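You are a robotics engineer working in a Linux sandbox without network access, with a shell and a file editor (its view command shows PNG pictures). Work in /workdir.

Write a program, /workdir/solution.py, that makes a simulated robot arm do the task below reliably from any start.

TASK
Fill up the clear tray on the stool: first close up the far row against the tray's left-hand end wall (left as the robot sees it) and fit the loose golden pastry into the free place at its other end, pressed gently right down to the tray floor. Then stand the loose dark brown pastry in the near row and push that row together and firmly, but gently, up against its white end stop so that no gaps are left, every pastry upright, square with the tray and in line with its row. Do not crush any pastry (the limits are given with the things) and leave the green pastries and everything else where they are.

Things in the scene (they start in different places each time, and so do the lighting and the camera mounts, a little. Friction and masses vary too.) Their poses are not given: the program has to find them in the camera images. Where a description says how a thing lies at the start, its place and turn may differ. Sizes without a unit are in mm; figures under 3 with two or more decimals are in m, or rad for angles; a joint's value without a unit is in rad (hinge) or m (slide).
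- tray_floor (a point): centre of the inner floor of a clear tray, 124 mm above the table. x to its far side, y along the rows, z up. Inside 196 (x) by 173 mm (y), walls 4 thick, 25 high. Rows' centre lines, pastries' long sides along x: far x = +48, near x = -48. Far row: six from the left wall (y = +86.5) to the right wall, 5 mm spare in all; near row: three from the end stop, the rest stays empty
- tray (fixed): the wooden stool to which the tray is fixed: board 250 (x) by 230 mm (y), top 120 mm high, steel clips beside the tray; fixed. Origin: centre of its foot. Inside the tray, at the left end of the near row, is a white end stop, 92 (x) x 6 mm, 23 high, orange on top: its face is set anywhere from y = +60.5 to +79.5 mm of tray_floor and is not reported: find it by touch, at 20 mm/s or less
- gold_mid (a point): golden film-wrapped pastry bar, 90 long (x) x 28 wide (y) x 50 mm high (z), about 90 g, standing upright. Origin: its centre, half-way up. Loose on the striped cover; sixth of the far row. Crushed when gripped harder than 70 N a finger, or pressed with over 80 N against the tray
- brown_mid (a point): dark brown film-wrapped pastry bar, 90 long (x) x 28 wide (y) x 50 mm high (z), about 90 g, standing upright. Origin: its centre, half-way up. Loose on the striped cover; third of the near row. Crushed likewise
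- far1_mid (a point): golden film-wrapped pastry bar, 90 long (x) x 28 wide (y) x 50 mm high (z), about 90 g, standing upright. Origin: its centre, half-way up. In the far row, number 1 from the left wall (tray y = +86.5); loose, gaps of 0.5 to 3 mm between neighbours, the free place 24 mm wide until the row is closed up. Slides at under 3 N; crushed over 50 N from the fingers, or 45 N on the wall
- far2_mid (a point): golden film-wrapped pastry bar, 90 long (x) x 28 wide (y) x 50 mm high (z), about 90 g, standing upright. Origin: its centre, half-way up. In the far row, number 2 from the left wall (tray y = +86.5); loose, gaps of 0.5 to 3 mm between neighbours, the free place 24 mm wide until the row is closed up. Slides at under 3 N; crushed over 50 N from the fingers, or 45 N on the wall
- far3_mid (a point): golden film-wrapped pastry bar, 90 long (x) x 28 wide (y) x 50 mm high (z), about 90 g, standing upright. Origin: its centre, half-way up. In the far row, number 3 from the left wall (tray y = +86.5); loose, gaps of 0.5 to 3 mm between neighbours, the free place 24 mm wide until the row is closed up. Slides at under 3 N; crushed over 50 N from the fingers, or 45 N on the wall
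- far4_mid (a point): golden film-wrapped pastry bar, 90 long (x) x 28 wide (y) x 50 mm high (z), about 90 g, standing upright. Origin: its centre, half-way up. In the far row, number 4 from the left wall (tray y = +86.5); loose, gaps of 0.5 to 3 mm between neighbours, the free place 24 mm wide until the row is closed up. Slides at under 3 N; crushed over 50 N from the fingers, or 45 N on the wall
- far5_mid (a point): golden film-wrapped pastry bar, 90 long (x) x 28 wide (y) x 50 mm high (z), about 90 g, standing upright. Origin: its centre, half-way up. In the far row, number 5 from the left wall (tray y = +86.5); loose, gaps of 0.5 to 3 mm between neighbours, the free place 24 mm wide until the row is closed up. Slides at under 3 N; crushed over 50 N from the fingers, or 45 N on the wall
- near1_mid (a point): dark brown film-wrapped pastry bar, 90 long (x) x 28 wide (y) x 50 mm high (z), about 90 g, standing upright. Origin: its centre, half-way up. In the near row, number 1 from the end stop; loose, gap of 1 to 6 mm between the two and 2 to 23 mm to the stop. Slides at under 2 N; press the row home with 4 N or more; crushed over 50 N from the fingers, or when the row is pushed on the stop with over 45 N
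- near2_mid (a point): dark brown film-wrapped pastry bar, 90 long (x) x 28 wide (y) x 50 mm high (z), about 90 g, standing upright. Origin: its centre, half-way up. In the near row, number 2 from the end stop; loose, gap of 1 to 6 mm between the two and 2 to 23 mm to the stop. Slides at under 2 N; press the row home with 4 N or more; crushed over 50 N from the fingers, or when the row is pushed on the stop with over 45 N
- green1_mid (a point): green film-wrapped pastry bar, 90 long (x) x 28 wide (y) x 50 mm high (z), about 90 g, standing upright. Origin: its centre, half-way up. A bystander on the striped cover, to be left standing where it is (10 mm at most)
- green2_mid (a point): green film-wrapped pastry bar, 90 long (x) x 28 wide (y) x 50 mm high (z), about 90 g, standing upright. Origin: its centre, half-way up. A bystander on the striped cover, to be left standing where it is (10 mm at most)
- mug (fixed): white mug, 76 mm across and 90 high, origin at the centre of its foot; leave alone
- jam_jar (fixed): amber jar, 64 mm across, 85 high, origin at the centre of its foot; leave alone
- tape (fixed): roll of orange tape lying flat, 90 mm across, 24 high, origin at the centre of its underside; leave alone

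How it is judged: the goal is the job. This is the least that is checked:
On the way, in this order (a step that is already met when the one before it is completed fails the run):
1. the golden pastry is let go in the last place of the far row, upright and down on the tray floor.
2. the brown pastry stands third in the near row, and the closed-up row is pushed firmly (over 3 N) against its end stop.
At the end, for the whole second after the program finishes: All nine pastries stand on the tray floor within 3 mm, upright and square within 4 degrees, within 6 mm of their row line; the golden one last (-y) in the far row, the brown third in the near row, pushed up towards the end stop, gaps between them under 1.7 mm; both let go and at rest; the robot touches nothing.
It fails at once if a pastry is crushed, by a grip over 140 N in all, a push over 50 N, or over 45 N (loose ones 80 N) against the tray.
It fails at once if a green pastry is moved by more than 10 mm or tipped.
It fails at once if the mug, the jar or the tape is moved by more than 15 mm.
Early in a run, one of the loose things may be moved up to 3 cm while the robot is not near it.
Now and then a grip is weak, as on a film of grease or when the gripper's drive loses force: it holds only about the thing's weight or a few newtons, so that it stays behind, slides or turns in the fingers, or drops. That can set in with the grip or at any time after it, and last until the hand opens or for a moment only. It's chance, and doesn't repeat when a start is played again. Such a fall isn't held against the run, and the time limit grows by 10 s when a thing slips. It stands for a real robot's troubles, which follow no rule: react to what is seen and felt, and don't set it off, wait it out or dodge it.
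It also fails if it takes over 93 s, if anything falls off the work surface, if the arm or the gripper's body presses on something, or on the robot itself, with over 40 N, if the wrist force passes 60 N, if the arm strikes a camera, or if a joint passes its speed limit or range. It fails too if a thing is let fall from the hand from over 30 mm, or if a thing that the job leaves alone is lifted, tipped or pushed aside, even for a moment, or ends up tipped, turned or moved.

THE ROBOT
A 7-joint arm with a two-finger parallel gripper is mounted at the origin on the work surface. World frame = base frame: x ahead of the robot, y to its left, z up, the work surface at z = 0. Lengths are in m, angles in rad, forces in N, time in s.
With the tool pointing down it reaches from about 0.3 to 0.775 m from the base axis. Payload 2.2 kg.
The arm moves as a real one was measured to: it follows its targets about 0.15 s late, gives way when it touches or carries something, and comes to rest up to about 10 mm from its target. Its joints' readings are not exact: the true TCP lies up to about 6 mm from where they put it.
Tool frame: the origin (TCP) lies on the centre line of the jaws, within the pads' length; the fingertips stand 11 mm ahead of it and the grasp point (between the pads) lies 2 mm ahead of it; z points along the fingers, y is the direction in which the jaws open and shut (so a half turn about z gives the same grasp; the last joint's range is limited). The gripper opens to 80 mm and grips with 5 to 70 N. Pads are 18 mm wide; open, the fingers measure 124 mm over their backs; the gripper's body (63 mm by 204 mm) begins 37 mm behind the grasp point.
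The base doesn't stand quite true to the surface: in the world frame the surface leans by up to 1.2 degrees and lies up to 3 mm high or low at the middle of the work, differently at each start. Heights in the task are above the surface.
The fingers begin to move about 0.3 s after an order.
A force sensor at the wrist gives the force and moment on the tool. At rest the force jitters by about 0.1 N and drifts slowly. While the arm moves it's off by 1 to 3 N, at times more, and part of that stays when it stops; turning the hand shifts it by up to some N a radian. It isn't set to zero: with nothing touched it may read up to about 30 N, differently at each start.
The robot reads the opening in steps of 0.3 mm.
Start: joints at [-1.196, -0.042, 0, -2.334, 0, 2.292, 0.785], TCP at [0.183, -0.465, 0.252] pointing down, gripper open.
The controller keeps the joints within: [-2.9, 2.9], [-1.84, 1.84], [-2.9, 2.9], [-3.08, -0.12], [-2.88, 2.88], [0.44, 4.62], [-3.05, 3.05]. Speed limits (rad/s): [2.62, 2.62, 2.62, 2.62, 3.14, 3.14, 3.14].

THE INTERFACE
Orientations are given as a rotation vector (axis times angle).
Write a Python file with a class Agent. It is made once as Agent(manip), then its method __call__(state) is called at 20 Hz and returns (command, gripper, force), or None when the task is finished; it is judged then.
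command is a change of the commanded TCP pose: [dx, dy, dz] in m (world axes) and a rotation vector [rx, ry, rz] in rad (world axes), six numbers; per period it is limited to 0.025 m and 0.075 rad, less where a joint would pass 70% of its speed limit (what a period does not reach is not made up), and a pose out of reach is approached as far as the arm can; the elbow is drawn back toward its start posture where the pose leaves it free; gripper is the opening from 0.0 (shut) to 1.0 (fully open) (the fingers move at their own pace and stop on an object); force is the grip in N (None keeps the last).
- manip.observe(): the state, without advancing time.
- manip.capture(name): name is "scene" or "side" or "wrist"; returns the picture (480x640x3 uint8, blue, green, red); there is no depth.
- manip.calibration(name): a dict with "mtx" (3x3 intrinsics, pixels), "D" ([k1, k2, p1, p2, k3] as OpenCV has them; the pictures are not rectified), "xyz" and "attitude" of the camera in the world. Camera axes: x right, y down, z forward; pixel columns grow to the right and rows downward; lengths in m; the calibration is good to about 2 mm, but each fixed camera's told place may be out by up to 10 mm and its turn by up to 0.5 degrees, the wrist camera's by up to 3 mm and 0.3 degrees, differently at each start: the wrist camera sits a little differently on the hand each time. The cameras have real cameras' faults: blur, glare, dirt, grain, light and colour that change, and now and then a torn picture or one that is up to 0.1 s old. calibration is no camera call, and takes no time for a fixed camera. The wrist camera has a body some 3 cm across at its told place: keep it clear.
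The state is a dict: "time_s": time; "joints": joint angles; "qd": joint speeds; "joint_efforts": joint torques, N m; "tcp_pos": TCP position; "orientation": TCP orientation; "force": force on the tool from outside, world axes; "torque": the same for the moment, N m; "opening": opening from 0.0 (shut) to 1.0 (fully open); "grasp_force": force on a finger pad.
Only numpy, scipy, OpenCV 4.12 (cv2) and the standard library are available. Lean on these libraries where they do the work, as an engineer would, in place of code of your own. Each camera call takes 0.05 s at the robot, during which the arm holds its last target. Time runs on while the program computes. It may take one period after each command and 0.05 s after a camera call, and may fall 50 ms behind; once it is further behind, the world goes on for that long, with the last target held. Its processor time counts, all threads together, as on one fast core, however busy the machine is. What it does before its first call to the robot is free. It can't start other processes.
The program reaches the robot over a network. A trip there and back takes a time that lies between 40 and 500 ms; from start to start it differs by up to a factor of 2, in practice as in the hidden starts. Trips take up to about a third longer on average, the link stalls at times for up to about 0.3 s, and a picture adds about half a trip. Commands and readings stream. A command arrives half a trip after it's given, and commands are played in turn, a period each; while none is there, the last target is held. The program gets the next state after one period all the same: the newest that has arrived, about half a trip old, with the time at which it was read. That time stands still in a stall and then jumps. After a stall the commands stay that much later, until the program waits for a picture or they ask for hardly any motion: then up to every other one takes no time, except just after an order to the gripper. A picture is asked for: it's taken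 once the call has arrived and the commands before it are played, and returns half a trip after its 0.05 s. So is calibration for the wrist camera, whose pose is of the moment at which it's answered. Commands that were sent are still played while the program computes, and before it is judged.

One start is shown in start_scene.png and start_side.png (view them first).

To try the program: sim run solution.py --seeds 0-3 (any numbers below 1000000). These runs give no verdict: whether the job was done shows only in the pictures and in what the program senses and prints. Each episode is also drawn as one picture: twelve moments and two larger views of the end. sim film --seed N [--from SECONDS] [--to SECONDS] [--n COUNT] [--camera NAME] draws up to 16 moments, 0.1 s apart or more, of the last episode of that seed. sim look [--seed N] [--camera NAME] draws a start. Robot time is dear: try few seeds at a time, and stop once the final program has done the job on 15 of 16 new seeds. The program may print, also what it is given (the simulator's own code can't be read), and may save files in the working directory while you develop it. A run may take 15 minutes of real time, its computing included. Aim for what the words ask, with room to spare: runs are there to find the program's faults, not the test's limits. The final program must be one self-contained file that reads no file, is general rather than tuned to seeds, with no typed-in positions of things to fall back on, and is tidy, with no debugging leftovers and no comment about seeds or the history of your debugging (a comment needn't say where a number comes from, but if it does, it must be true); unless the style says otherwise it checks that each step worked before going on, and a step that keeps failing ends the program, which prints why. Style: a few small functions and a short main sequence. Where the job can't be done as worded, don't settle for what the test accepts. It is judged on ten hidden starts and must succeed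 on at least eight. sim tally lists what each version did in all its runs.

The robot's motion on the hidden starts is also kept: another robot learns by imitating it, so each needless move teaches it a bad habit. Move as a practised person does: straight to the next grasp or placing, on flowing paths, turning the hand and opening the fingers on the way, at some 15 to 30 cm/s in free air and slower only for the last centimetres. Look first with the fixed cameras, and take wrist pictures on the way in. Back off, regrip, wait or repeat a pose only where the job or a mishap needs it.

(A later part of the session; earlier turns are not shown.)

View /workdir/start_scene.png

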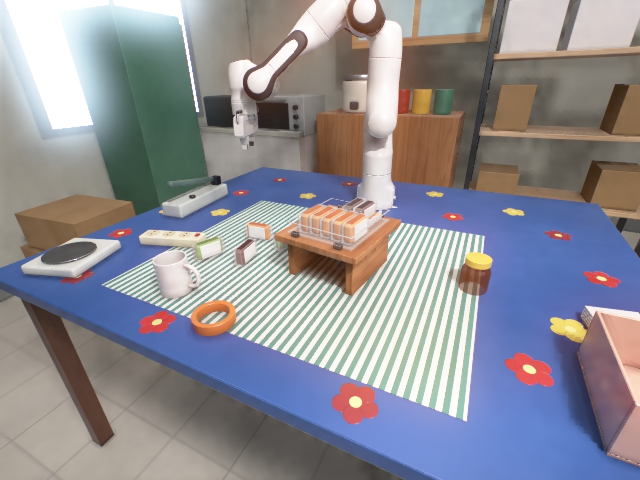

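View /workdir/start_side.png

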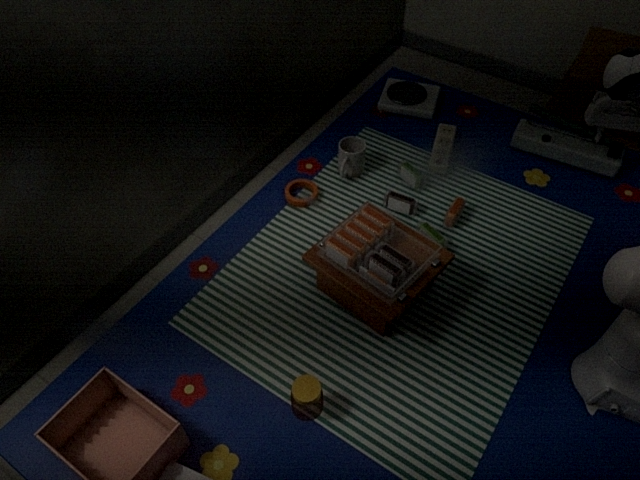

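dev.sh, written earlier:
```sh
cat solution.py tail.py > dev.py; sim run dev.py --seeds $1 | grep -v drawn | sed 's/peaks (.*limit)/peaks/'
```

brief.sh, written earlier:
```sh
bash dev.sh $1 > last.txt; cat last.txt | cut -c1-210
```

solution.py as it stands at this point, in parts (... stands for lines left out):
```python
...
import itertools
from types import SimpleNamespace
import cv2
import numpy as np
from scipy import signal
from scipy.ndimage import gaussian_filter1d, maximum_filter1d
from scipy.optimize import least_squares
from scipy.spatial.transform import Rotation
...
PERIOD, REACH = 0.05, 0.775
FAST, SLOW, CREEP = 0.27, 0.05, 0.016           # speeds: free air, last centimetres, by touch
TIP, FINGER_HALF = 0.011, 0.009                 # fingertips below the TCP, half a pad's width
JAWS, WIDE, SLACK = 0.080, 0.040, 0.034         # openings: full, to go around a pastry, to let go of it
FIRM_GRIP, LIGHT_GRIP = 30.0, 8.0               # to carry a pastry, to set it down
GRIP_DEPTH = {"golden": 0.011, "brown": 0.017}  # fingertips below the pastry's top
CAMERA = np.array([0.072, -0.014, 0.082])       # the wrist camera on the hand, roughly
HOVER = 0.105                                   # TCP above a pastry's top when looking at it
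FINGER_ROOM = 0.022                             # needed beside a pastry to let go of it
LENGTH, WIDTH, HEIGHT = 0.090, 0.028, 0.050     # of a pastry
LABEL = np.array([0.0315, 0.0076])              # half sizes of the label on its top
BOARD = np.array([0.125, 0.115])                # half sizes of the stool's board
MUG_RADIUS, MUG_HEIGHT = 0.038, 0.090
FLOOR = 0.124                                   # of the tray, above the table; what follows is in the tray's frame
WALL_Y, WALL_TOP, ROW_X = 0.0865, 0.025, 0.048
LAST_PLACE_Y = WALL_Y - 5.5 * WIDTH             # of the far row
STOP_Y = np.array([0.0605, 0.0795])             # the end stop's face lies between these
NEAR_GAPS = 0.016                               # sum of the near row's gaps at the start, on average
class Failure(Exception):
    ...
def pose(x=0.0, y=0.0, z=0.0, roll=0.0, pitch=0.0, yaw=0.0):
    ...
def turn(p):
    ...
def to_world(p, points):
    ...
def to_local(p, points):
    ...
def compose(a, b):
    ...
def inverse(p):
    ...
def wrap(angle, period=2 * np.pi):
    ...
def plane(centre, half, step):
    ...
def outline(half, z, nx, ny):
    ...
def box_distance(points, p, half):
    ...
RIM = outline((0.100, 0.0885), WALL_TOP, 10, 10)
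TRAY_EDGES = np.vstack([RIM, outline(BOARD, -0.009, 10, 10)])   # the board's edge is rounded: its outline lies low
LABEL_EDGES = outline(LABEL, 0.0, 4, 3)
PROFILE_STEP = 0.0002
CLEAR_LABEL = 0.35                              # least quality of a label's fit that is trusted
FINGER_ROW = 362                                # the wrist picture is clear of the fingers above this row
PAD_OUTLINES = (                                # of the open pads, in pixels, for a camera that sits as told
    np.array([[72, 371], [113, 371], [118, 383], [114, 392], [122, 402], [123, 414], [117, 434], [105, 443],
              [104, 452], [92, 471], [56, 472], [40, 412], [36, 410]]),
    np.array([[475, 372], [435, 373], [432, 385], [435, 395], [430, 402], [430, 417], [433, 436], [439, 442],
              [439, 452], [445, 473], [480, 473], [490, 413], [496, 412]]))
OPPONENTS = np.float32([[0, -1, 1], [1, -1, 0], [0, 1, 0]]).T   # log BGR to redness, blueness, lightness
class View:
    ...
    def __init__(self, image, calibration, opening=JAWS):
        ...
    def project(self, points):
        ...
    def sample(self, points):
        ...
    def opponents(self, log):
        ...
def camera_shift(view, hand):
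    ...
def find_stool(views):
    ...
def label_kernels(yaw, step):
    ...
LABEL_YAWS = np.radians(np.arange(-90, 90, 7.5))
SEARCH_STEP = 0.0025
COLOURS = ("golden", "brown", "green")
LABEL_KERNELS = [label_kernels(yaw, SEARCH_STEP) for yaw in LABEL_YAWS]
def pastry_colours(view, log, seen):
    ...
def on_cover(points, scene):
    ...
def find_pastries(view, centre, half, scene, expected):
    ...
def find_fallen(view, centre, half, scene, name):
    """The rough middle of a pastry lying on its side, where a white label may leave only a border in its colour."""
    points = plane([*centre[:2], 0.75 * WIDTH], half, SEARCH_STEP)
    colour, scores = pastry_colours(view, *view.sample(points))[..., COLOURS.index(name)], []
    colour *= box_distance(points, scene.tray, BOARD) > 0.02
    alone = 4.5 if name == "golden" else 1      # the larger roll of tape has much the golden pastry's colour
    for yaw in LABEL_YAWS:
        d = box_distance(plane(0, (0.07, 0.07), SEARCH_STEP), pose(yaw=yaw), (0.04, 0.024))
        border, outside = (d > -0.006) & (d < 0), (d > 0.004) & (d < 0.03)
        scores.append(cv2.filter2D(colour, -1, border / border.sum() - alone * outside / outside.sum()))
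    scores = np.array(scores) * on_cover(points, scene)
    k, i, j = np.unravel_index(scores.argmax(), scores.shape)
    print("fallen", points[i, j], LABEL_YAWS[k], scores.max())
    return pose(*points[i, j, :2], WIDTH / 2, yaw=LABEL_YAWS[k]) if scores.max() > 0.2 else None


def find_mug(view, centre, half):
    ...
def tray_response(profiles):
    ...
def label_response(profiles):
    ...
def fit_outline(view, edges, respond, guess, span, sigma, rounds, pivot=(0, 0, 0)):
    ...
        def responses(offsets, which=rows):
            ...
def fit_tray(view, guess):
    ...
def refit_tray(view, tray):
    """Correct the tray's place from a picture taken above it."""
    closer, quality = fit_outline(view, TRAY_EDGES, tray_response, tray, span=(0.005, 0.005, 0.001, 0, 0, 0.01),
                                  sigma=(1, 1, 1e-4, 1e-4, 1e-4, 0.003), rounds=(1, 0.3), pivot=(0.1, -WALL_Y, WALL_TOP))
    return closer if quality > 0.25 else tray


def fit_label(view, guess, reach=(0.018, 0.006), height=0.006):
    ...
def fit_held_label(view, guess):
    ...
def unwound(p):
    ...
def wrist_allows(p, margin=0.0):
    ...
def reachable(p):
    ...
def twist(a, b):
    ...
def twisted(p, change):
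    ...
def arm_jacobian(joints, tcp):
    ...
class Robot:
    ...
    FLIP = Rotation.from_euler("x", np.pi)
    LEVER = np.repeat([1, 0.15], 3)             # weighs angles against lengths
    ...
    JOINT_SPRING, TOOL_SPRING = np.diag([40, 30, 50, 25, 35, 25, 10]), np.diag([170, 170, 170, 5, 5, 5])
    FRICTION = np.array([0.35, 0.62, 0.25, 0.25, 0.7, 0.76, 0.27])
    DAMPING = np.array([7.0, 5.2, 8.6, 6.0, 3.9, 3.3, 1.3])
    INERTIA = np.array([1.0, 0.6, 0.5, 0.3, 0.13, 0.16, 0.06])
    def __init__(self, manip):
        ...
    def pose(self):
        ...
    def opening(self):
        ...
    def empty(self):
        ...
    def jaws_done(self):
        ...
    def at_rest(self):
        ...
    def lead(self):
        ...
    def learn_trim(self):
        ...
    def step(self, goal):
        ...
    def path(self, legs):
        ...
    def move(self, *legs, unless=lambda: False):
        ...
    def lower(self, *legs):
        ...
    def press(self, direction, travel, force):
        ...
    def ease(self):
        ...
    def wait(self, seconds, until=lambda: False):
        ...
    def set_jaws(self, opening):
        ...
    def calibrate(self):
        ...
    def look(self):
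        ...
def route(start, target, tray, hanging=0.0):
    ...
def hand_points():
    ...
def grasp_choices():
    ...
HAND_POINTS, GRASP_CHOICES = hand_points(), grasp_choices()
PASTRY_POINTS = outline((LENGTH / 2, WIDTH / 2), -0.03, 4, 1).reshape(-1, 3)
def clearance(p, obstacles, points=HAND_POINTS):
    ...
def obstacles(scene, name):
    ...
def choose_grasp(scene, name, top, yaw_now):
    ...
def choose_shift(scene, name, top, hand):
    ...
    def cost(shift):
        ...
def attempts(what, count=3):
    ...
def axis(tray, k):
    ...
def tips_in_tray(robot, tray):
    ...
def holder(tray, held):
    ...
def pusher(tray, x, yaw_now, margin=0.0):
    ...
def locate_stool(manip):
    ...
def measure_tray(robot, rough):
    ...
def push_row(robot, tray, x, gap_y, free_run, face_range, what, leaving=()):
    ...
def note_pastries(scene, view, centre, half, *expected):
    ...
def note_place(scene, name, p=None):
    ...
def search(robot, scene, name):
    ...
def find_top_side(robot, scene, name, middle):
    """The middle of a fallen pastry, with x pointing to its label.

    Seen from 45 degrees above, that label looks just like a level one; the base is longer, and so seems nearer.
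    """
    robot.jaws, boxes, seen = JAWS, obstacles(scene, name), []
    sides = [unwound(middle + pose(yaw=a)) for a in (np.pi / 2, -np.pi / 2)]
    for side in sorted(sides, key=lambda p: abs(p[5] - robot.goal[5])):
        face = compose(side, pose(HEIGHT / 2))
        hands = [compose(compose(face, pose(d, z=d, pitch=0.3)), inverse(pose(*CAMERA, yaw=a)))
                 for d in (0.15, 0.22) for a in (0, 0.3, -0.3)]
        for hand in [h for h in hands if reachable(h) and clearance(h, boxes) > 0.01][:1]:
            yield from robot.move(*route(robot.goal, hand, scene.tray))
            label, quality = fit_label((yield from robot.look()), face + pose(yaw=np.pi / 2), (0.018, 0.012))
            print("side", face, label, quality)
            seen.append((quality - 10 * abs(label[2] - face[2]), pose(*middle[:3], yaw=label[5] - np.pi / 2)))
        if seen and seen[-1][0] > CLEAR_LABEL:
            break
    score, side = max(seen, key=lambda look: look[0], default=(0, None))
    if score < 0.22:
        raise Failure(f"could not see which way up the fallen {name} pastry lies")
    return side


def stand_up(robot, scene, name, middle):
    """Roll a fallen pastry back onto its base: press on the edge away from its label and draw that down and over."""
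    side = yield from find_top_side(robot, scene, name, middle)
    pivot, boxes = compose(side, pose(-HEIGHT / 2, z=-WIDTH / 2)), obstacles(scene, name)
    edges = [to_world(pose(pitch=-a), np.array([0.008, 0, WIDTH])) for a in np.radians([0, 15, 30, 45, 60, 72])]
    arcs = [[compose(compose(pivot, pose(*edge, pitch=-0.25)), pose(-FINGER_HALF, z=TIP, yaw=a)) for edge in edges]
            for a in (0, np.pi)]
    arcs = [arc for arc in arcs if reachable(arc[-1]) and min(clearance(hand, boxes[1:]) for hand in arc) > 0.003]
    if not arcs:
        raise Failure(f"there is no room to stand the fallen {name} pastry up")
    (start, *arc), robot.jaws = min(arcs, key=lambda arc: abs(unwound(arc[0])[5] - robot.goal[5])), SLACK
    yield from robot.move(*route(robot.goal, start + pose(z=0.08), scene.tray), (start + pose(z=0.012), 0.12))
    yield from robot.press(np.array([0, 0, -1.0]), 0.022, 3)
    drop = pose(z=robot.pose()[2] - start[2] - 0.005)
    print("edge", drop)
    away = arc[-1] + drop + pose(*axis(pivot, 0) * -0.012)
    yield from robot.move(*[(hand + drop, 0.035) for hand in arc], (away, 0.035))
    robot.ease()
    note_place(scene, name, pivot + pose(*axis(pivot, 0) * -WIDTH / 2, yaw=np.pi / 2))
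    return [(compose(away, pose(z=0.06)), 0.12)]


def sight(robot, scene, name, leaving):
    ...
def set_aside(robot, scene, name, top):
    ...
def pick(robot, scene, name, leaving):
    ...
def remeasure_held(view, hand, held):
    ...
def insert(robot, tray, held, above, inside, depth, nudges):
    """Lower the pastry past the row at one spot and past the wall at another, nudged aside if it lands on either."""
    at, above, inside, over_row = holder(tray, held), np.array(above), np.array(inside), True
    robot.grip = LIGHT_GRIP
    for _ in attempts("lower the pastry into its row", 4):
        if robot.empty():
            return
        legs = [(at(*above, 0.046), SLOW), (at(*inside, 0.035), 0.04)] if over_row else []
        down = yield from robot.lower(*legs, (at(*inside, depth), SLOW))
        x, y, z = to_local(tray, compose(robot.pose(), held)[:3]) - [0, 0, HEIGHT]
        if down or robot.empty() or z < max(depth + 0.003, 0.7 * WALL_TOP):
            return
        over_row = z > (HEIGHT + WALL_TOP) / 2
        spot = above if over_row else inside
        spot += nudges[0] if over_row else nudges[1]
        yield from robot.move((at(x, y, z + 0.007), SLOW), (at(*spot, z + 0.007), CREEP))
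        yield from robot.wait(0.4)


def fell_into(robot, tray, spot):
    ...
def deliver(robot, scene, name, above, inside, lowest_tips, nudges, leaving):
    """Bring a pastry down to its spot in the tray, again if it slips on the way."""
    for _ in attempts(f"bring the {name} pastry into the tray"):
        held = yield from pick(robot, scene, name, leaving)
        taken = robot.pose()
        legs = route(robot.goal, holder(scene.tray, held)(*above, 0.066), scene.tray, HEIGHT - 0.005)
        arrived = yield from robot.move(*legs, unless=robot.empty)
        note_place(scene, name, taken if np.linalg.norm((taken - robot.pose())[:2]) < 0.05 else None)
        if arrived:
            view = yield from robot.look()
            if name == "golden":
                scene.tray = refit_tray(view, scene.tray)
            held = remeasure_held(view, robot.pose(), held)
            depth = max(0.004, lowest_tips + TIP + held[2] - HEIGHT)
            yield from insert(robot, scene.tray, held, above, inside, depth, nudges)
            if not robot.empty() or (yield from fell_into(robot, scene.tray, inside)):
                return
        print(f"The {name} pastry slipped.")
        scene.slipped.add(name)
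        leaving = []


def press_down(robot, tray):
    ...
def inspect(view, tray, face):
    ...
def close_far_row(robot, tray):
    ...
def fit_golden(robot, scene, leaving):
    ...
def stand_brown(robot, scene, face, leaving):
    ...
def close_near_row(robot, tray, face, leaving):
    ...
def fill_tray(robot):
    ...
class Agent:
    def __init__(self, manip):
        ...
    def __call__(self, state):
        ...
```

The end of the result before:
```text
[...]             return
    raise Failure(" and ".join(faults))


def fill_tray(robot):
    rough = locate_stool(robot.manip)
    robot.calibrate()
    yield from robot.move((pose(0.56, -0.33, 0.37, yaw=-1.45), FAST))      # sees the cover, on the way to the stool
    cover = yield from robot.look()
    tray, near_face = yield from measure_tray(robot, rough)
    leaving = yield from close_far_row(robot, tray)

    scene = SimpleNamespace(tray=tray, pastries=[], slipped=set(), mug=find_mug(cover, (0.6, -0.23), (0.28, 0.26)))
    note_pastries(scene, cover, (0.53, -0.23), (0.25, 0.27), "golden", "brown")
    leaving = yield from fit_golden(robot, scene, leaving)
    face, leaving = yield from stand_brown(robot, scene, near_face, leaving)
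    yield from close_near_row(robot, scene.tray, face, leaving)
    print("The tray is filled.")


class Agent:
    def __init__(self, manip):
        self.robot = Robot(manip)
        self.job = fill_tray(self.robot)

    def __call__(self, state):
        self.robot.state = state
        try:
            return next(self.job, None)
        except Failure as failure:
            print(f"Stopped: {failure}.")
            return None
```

```bash
cd /workdir && cp solution.py v10.py && python3 - <<'E'
s=open('solution.py').read()
def rep(a,b):
    global s
    assert s.count(a)==1,a
    s=s.replace(a,b)
rep('    print("fallen", points[i, j], LABEL_YAWS[k], scores.max())\n','')
rep('            print("side", face, label, quality)\n','')
rep('    print("edge", drop)\n','')
rep('''                                  sigma=(1, 1, 1e-4, 1e-4, 1e-4, 0.003), rounds=(1, 0.3), pivot=(0.1, -WALL_Y, WALL_TOP))''',
'''                                  sigma=(1, 1, 1e-4, 1e-4, 1e-4, 0.003), rounds=(1, 0.3),
                                  pivot=(0.1, -WALL_Y, WALL_TOP))''')
rep('''    """Bring a pastry down to its spot in the tray, again if it slips on the way."""''',
'''    """Bring a pastry down to its spot in the tray, again if it slips on the way.

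    The fingertips go no lower in the tray than lowest_tips; above, inside and nudges are as for insert.
    """''')
rep('''    """Lower the pastry past the row at one spot and past the wall at another, nudged aside if it lands on either."""''',
'''    """Lower the pastry past the row at the spot above, then past the wall at the spot inside, down to depth.

    If it lands on the row or on the wall, that spot is moved by the first or the second of the nudges.
    """''')
open('solution.py','w').write(s)
E
awk 'length>120' solution.py; grep -n "print(" solution.py; python3 -m pyflakes solution.py 2>&1 | head; python3 - <<'E'
import re,ast
s=open('/workdir/solution.py').read()
t=ast.parse(s)
names=[n.name for n in ast.walk(t) if isinstance(n,(ast.FunctionDef,ast.ClassDef))]+re.findall(r'\b[A-Z][A-Z_]{2,}\b',s)
for n in set(names):
    if len(re.findall(r'\b'+n+r'\b',s))<2: print(n)
E
sim run solution.py --seeds 200-203
```

```text
868:        print(f"The {name} pastry slipped.")
947:        print(figures)
966:    print("The tray is filled.")
979:            print(f"Stopped: {failure}.")
BGR
TM_CCOEFF_NORMED
BORDER_REPLICATE
INTER_LINEAR
__call__
INTER_CUBIC
Agent
seed 200: ran (41.83 s, 0.66 s of it while the program computed)
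  peaks (forces smoothed over 0.04 s; joint_speed as a share of its limit): {'wrist_N': 15.21, 'joint_speed': 0.4}
  printed:
    Seen at most 0.7 degrees askew and 2.1 mm out of line; widest near gap 0.4 mm.
    The tray is filled.
seed 201: ran (41.46 s, 0.67 s of it while the program computed)
  peaks (forces smoothed over 0.04 s; joint_speed as a share of its limit): {'wrist_N': 10.9, 'joint_speed': 0.47}
  printed:
    Seen at most 0.7 degrees askew and 2.7 mm out of line; widest near gap 0.7 mm.
    The tray is filled.
seed 202: ran (47.53 s, 0.71 s of it while the program computed)
  peaks (forces smoothed over 0.04 s; joint_speed as a share of its limit): {'wrist_N': 10.37, 'joint_speed': 0.3}
  printed:
    Seen at most 0.4 degrees askew and 7.8 mm out of line; widest near gap 1.1 mm.
    Seen at most 0.2 degrees askew and 7.8 mm out of line; widest near gap 1.5 mm.
    Stopped: a pastry is out of line.
seed 203: ran (24.54 s, 0.84 s of it while the program computed)
  peaks (forces smoothed over 0.04 s; joint_speed as a share of its limit): {'wrist_N': 12.59, 'joint_speed': 0.42}
  printed:
    Stopped: could not grip the golden pastry.
seed 200 drawn, picture: /workdir/pics/film_88_200.png
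seed 201 drawn, picture: /workdir/pics/film_88_201.png
seed 202 drawn, picture: /workdir/pics/film_88_202.png
seed 203 drawn, picture: /workdir/pics/film_88_203.png
4 run
```

View /workdir/pics/film_88_202.png

View /workdir/pics/film_88_203.png

```bash
cd /workdir && cat tail.py brief.sh dev.sh; cat inh.py fin.py lab.py show.py
```

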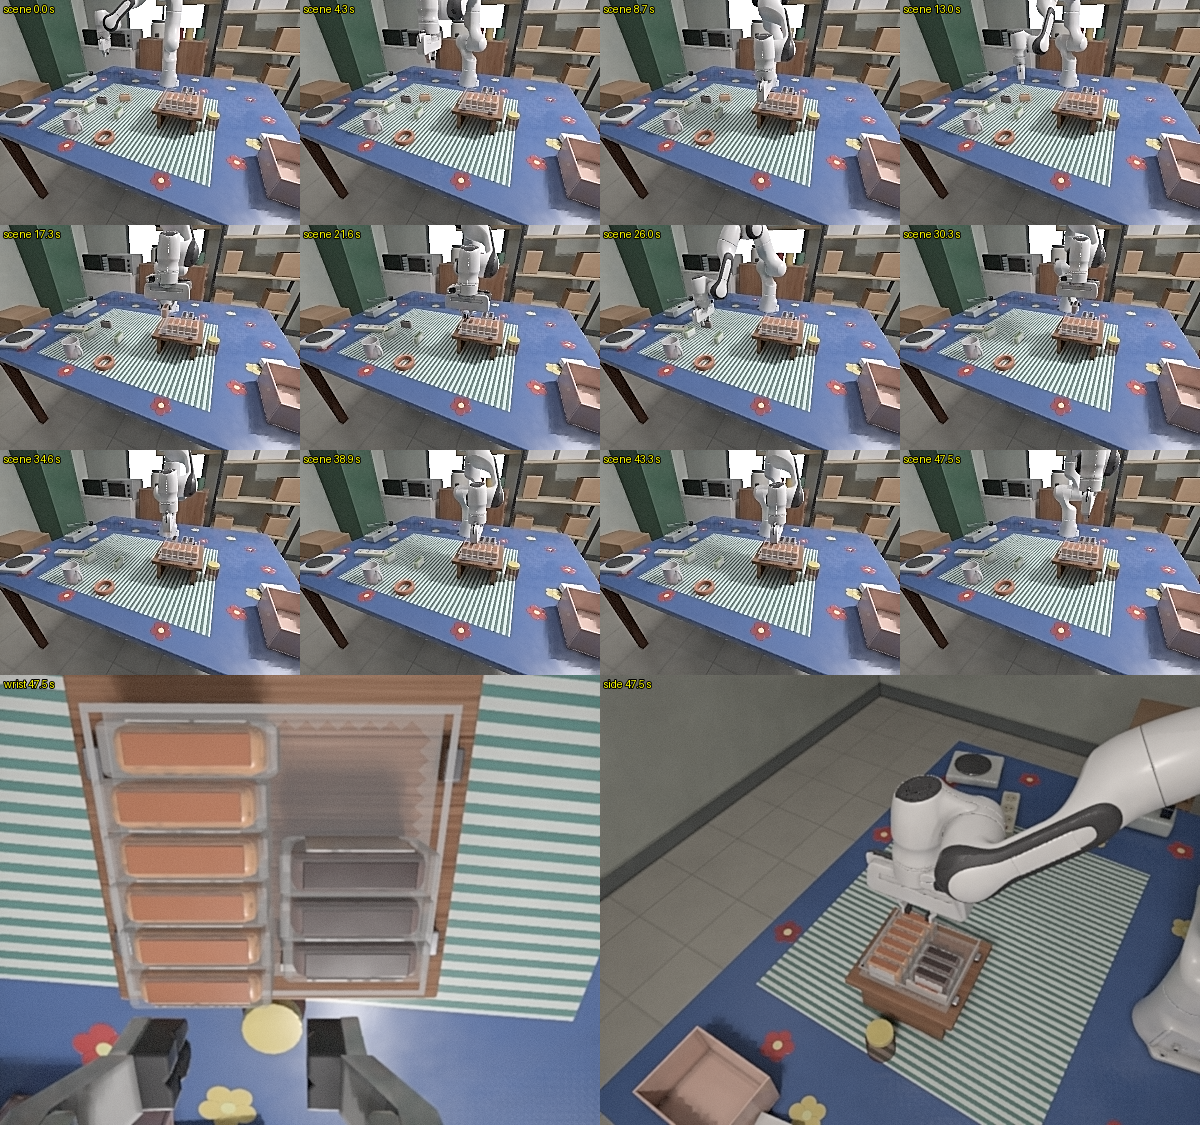

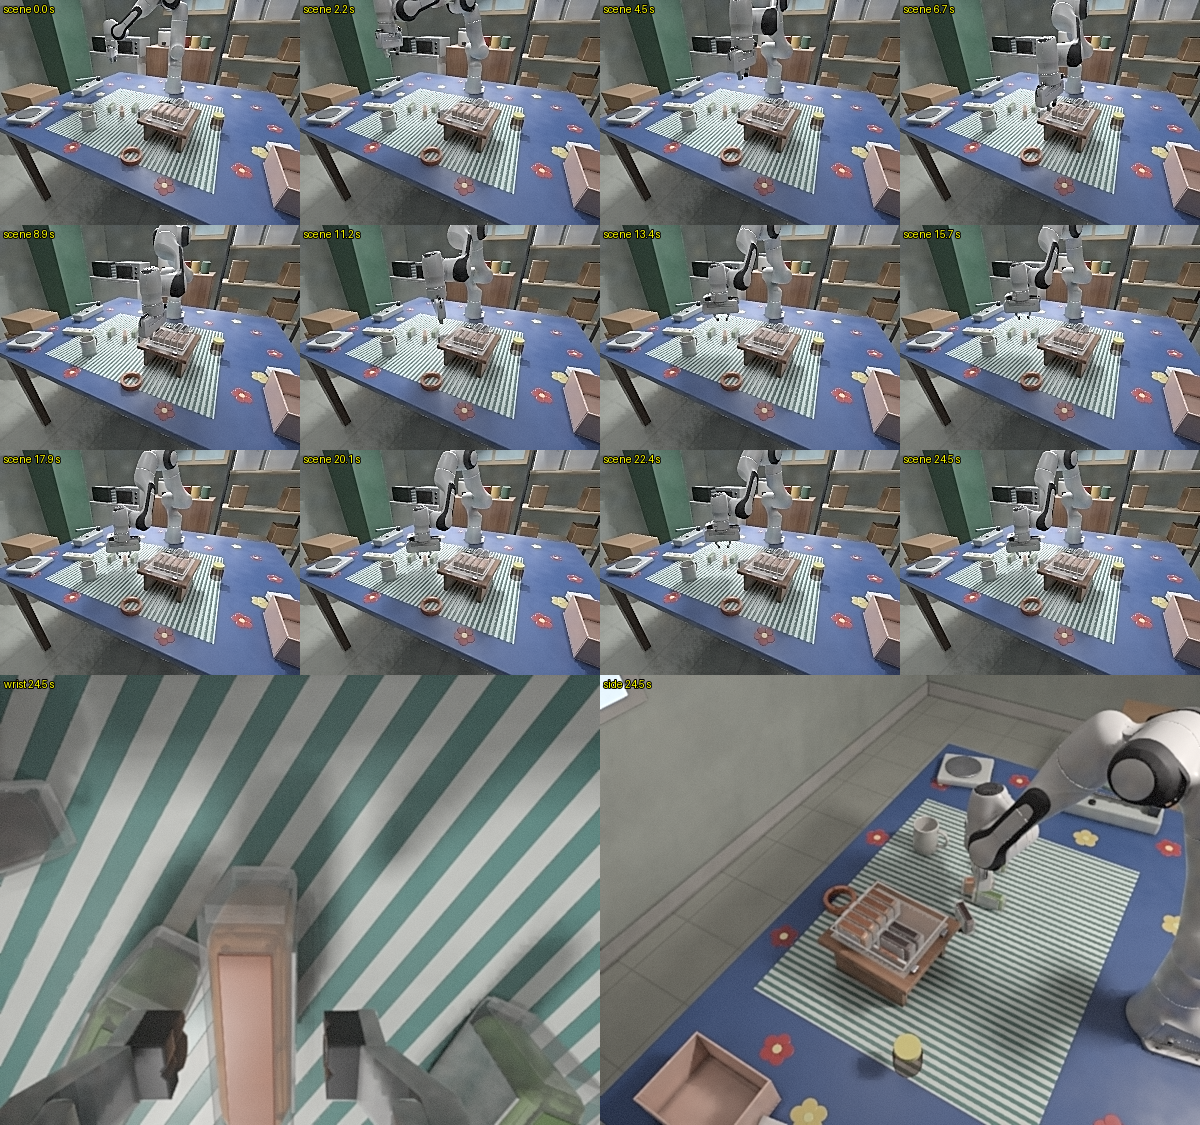

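```text

# ---- development logging
import pickle as _pk, traceback as _tb, builtins as _b
_LOG=[]; _SHOTS=[]; _R=[None]
def print(*a): _b.print('%.2f'%_R[0].state['time_s'],*[round(float(x),4) if isinstance(x,(float,np.floating)) else x for x in a])
_VI=View.__init__
def _vi(s,image,cal,opening=JAWS):
    _VI(s,image,cal,opening); _SHOTS.append((image,dict(cal),opening,_R[0].pose(),_R[0].state['time_s']))
View.__init__=_vi
_A=Agent
class Agent(_A):
    def __init__(s,m): _A.__init__(s,m); _R[0]=s.robot; s.done=False; np.set_printoptions(suppress=True,linewidth=160,precision=4)
    def __call__(s,st):
        try: r=_A.__call__(s,st)
        except Exception: _b.print(_tb.format_exc()); r=None
        _LOG.append((st,s.robot.goal.copy(),s.robot.trim.copy(),s.robot.pose(),s.robot.jaws))
        if r is None or len(_LOG)%100==0:
            key='%.4f_%03d'%(_SHOTS[0][1]['xyz'][0],_SHOTS[0][1]['xyz'][1]*1e4%1000)
            _pk.dump((_LOG,_SHOTS),open('data/r_%s.pkl'%key,'wb'))
            if r is None: print('key',key)
        return r
_B=Agent
class Agent(_B):
    prev=0
    def __call__(s,st):
        if s.robot.jaws==0 and s.prev>25 and st['grasp_force']<25 and s.robot.grip>20: print('DIP',st['grasp_force'],st['opening']*80)
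        s.prev=st['grasp_force'] if s.robot.jaws==0 else 0
        return _B.__call__(s,st)
bash dev.sh $1 > last.txt; cat last.txt | cut -c1-210
cat solution.py tail.py > dev.py; sim run dev.py --seeds $1 | grep -v drawn | sed 's/peaks (.*limit)/peaks/'
from show import *; from solution import *
out=[]
for key in sys.argv[1:]:
    log,sh=load(key); V=[View(*s[:3]) for s in sh]
    t0=find_stool(V[:2]); tray,q=fit_tray(V[4],t0); last=None
    for k,v in enumerate(V[5:],5):
        hand=sh[k][3]
        if box_distance(hand[:3],tray,BOARD)>0:
            f=[x for x in find_pastries(v,hand,(.11,.11),SimpleNamespace(tray=tray,mug=None),()) if x[0]!='green']
            if not f: continue
            n,g=min(f,key=lambda x:np.linalg.norm((x[1]-hand)[:2])); top=fit_label(v,g)[0]
            at=next(l for l in log if l[0]['time_s']>sh[k][4] and l[0]['grasp_force']>20)
            last=compose(inverse(at[3]),top); continue
        if abs(sh[k][2]-.028)>.003: continue
        v.opening=.08; p,q=fit_held_label(v,compose(hand,pose())); h=compose(inverse(hand),p)
        print(key,k,'hover',last[:3]*1e3,np.degrees(last[3:]),'hand',h[:3]*1e3,np.degrees(h[3:]),'%.2f'%q)
        Z=2; im=cv2.convertScaleAbs(sh[k][0],alpha=130/sh[k][0].mean()); im=cv2.resize(im,None,fx=Z,fy=Z,interpolation=cv2.INTER_CUBIC)
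        for e in LABEL_EDGES: 
            for u in ((v.project(to_world(p,e))+.5)*Z-.5).round().astype(int): cv2.circle(im,tuple(u),2,(0,255,0),-1)
        out.append(im[300:,340:740])
cv2.imwrite('pics/a.png',grid(out,4))
from data import *
np.set_printoptions(precision=1,suppress=True,linewidth=170)
so.print=lambda *a:0
for key in sys.argv[1:]:
    log,sh=load(key); V=[View(*s[:3]) for s in sh]; t0=find_stool(V[:2]); tray,q=fit_tray(V[4],t0); v=V[-1]
    t,q=fit_outline(v,TRAY_EDGES,tray_response,tray,(.006,.006,.004,0,0,.02),(1,1,.003,.003,.003,.01),(1,.3))
    t2=so.refit_tray(v,tray)
    far=np.array([to_local(t2,fit_label(v,compose(t2,pose(.048,-.0675+.028*k+.002,.05)),(.012,.006),.001)[0][:3])[0] for k in range(6)])*1e3
    near=[to_local(t2,max((fit_label(v,compose(t2,pose(-.048,y+d,.05)),(.012,.006),.001) for d in (-.006,.006)),key=lambda f:f[1])[0][:3])[0]*1e3 for y in (0,.028,.056)]
    print(key,to_local(tray,t[:3])*1e3,'%.2f'%q,to_local(tray,t2[:3])*1e3,'far',far,'near',np.array(near))
from show import *; from solution import *
out=[]
for key in sys.argv[1:]:
    log,sh=load(key); V=[View(*s[:3]) for s in sh]
    t0=find_stool(V[:2]); tray,q=fit_tray(V[4],t0)
    for k,v in enumerate(V[5:],5):
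        hand=sh[k][3]
        if box_distance(hand[:3],tray,BOARD)<0: continue
        f=find_pastries(v,hand,(.11,.11),SimpleNamespace(tray=tray,mug=None),())
        f=[x for x in f if x[0]!='green']
        if not f: continue
        n,g=min(f,key=lambda x:np.linalg.norm((x[1]-hand)[:2]))
        p,q=fit_label(v,g)
        zt=to_world(tray,to_local(tray,p[:3])*[1,1,0]+[0,0,-.074])[2]
        print(key,k,n,g[[0,1,2]]*1e3,p[:3]*1e3,'%.1f q %.2f  plane z %.1f'%(np.degrees(p[5]),q,zt*1e3))
        c=v.project(p[:3]).astype(int); Z=3
        im=cv2.convertScaleAbs(sh[k][0],alpha=150/sh[k][0].mean()); im=cv2.resize(im,None,fx=Z,fy=Z,interpolation=cv2.INTER_CUBIC)
        for e in LABEL_EDGES: 
            uv=((v.project(to_world(p,e))+.5)*Z-.5).round().astype(int)
            for u in uv: cv2.circle(im,tuple(u),1,(0,255,0),-1)
        im=cv2.getRectSubPix(im,(300,700),(float(c[0]*Z),float(c[1]*Z))); cv2.putText(im,key+' %d'%k,(5,20),0,.7,(0,255,255),2); out.append(im)
cv2.imwrite('pics/a.png',grid(out,5))
import sys; from vis import *
import solution as so
def load(k): return pickle.load(open('data/r_%s.pkl'%(order[int(k)] if '.' not in k else k),'rb'))
if __name__=='__main__':
    log,sh=load(sys.argv[1])
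    if len(sys.argv)==2:
        l=[]
        for s in sh[3:]:
            im=cv2.convertScaleAbs(s[0],alpha=110/s[0].mean()); cv2.putText(im,'%.1f'%s[4],(5,20),0,.7,(0,255,255),2); l.append(im)
        cv2.imwrite('pics/a.png',grid(l,3))
    else:
        for st,g,trim,p,j in log[::int(sys.argv[4]) if len(sys.argv)>4 else 2]:
            if float(sys.argv[2])<=st['time_s']<=float(sys.argv[3]): print('%.2f'%st['time_s'],(p[:3]*1e3).round(1),'err',((p-g)[:3]*1e3).round(1),np.degrees(p-g)[3:].round(1),'trim',(trim[:3]*1e3).round(1),'F',st['force'].round(1),'%.1f %.1f %.0f'%(st['opening']*80,j*1e3,st['grasp_force']))
```

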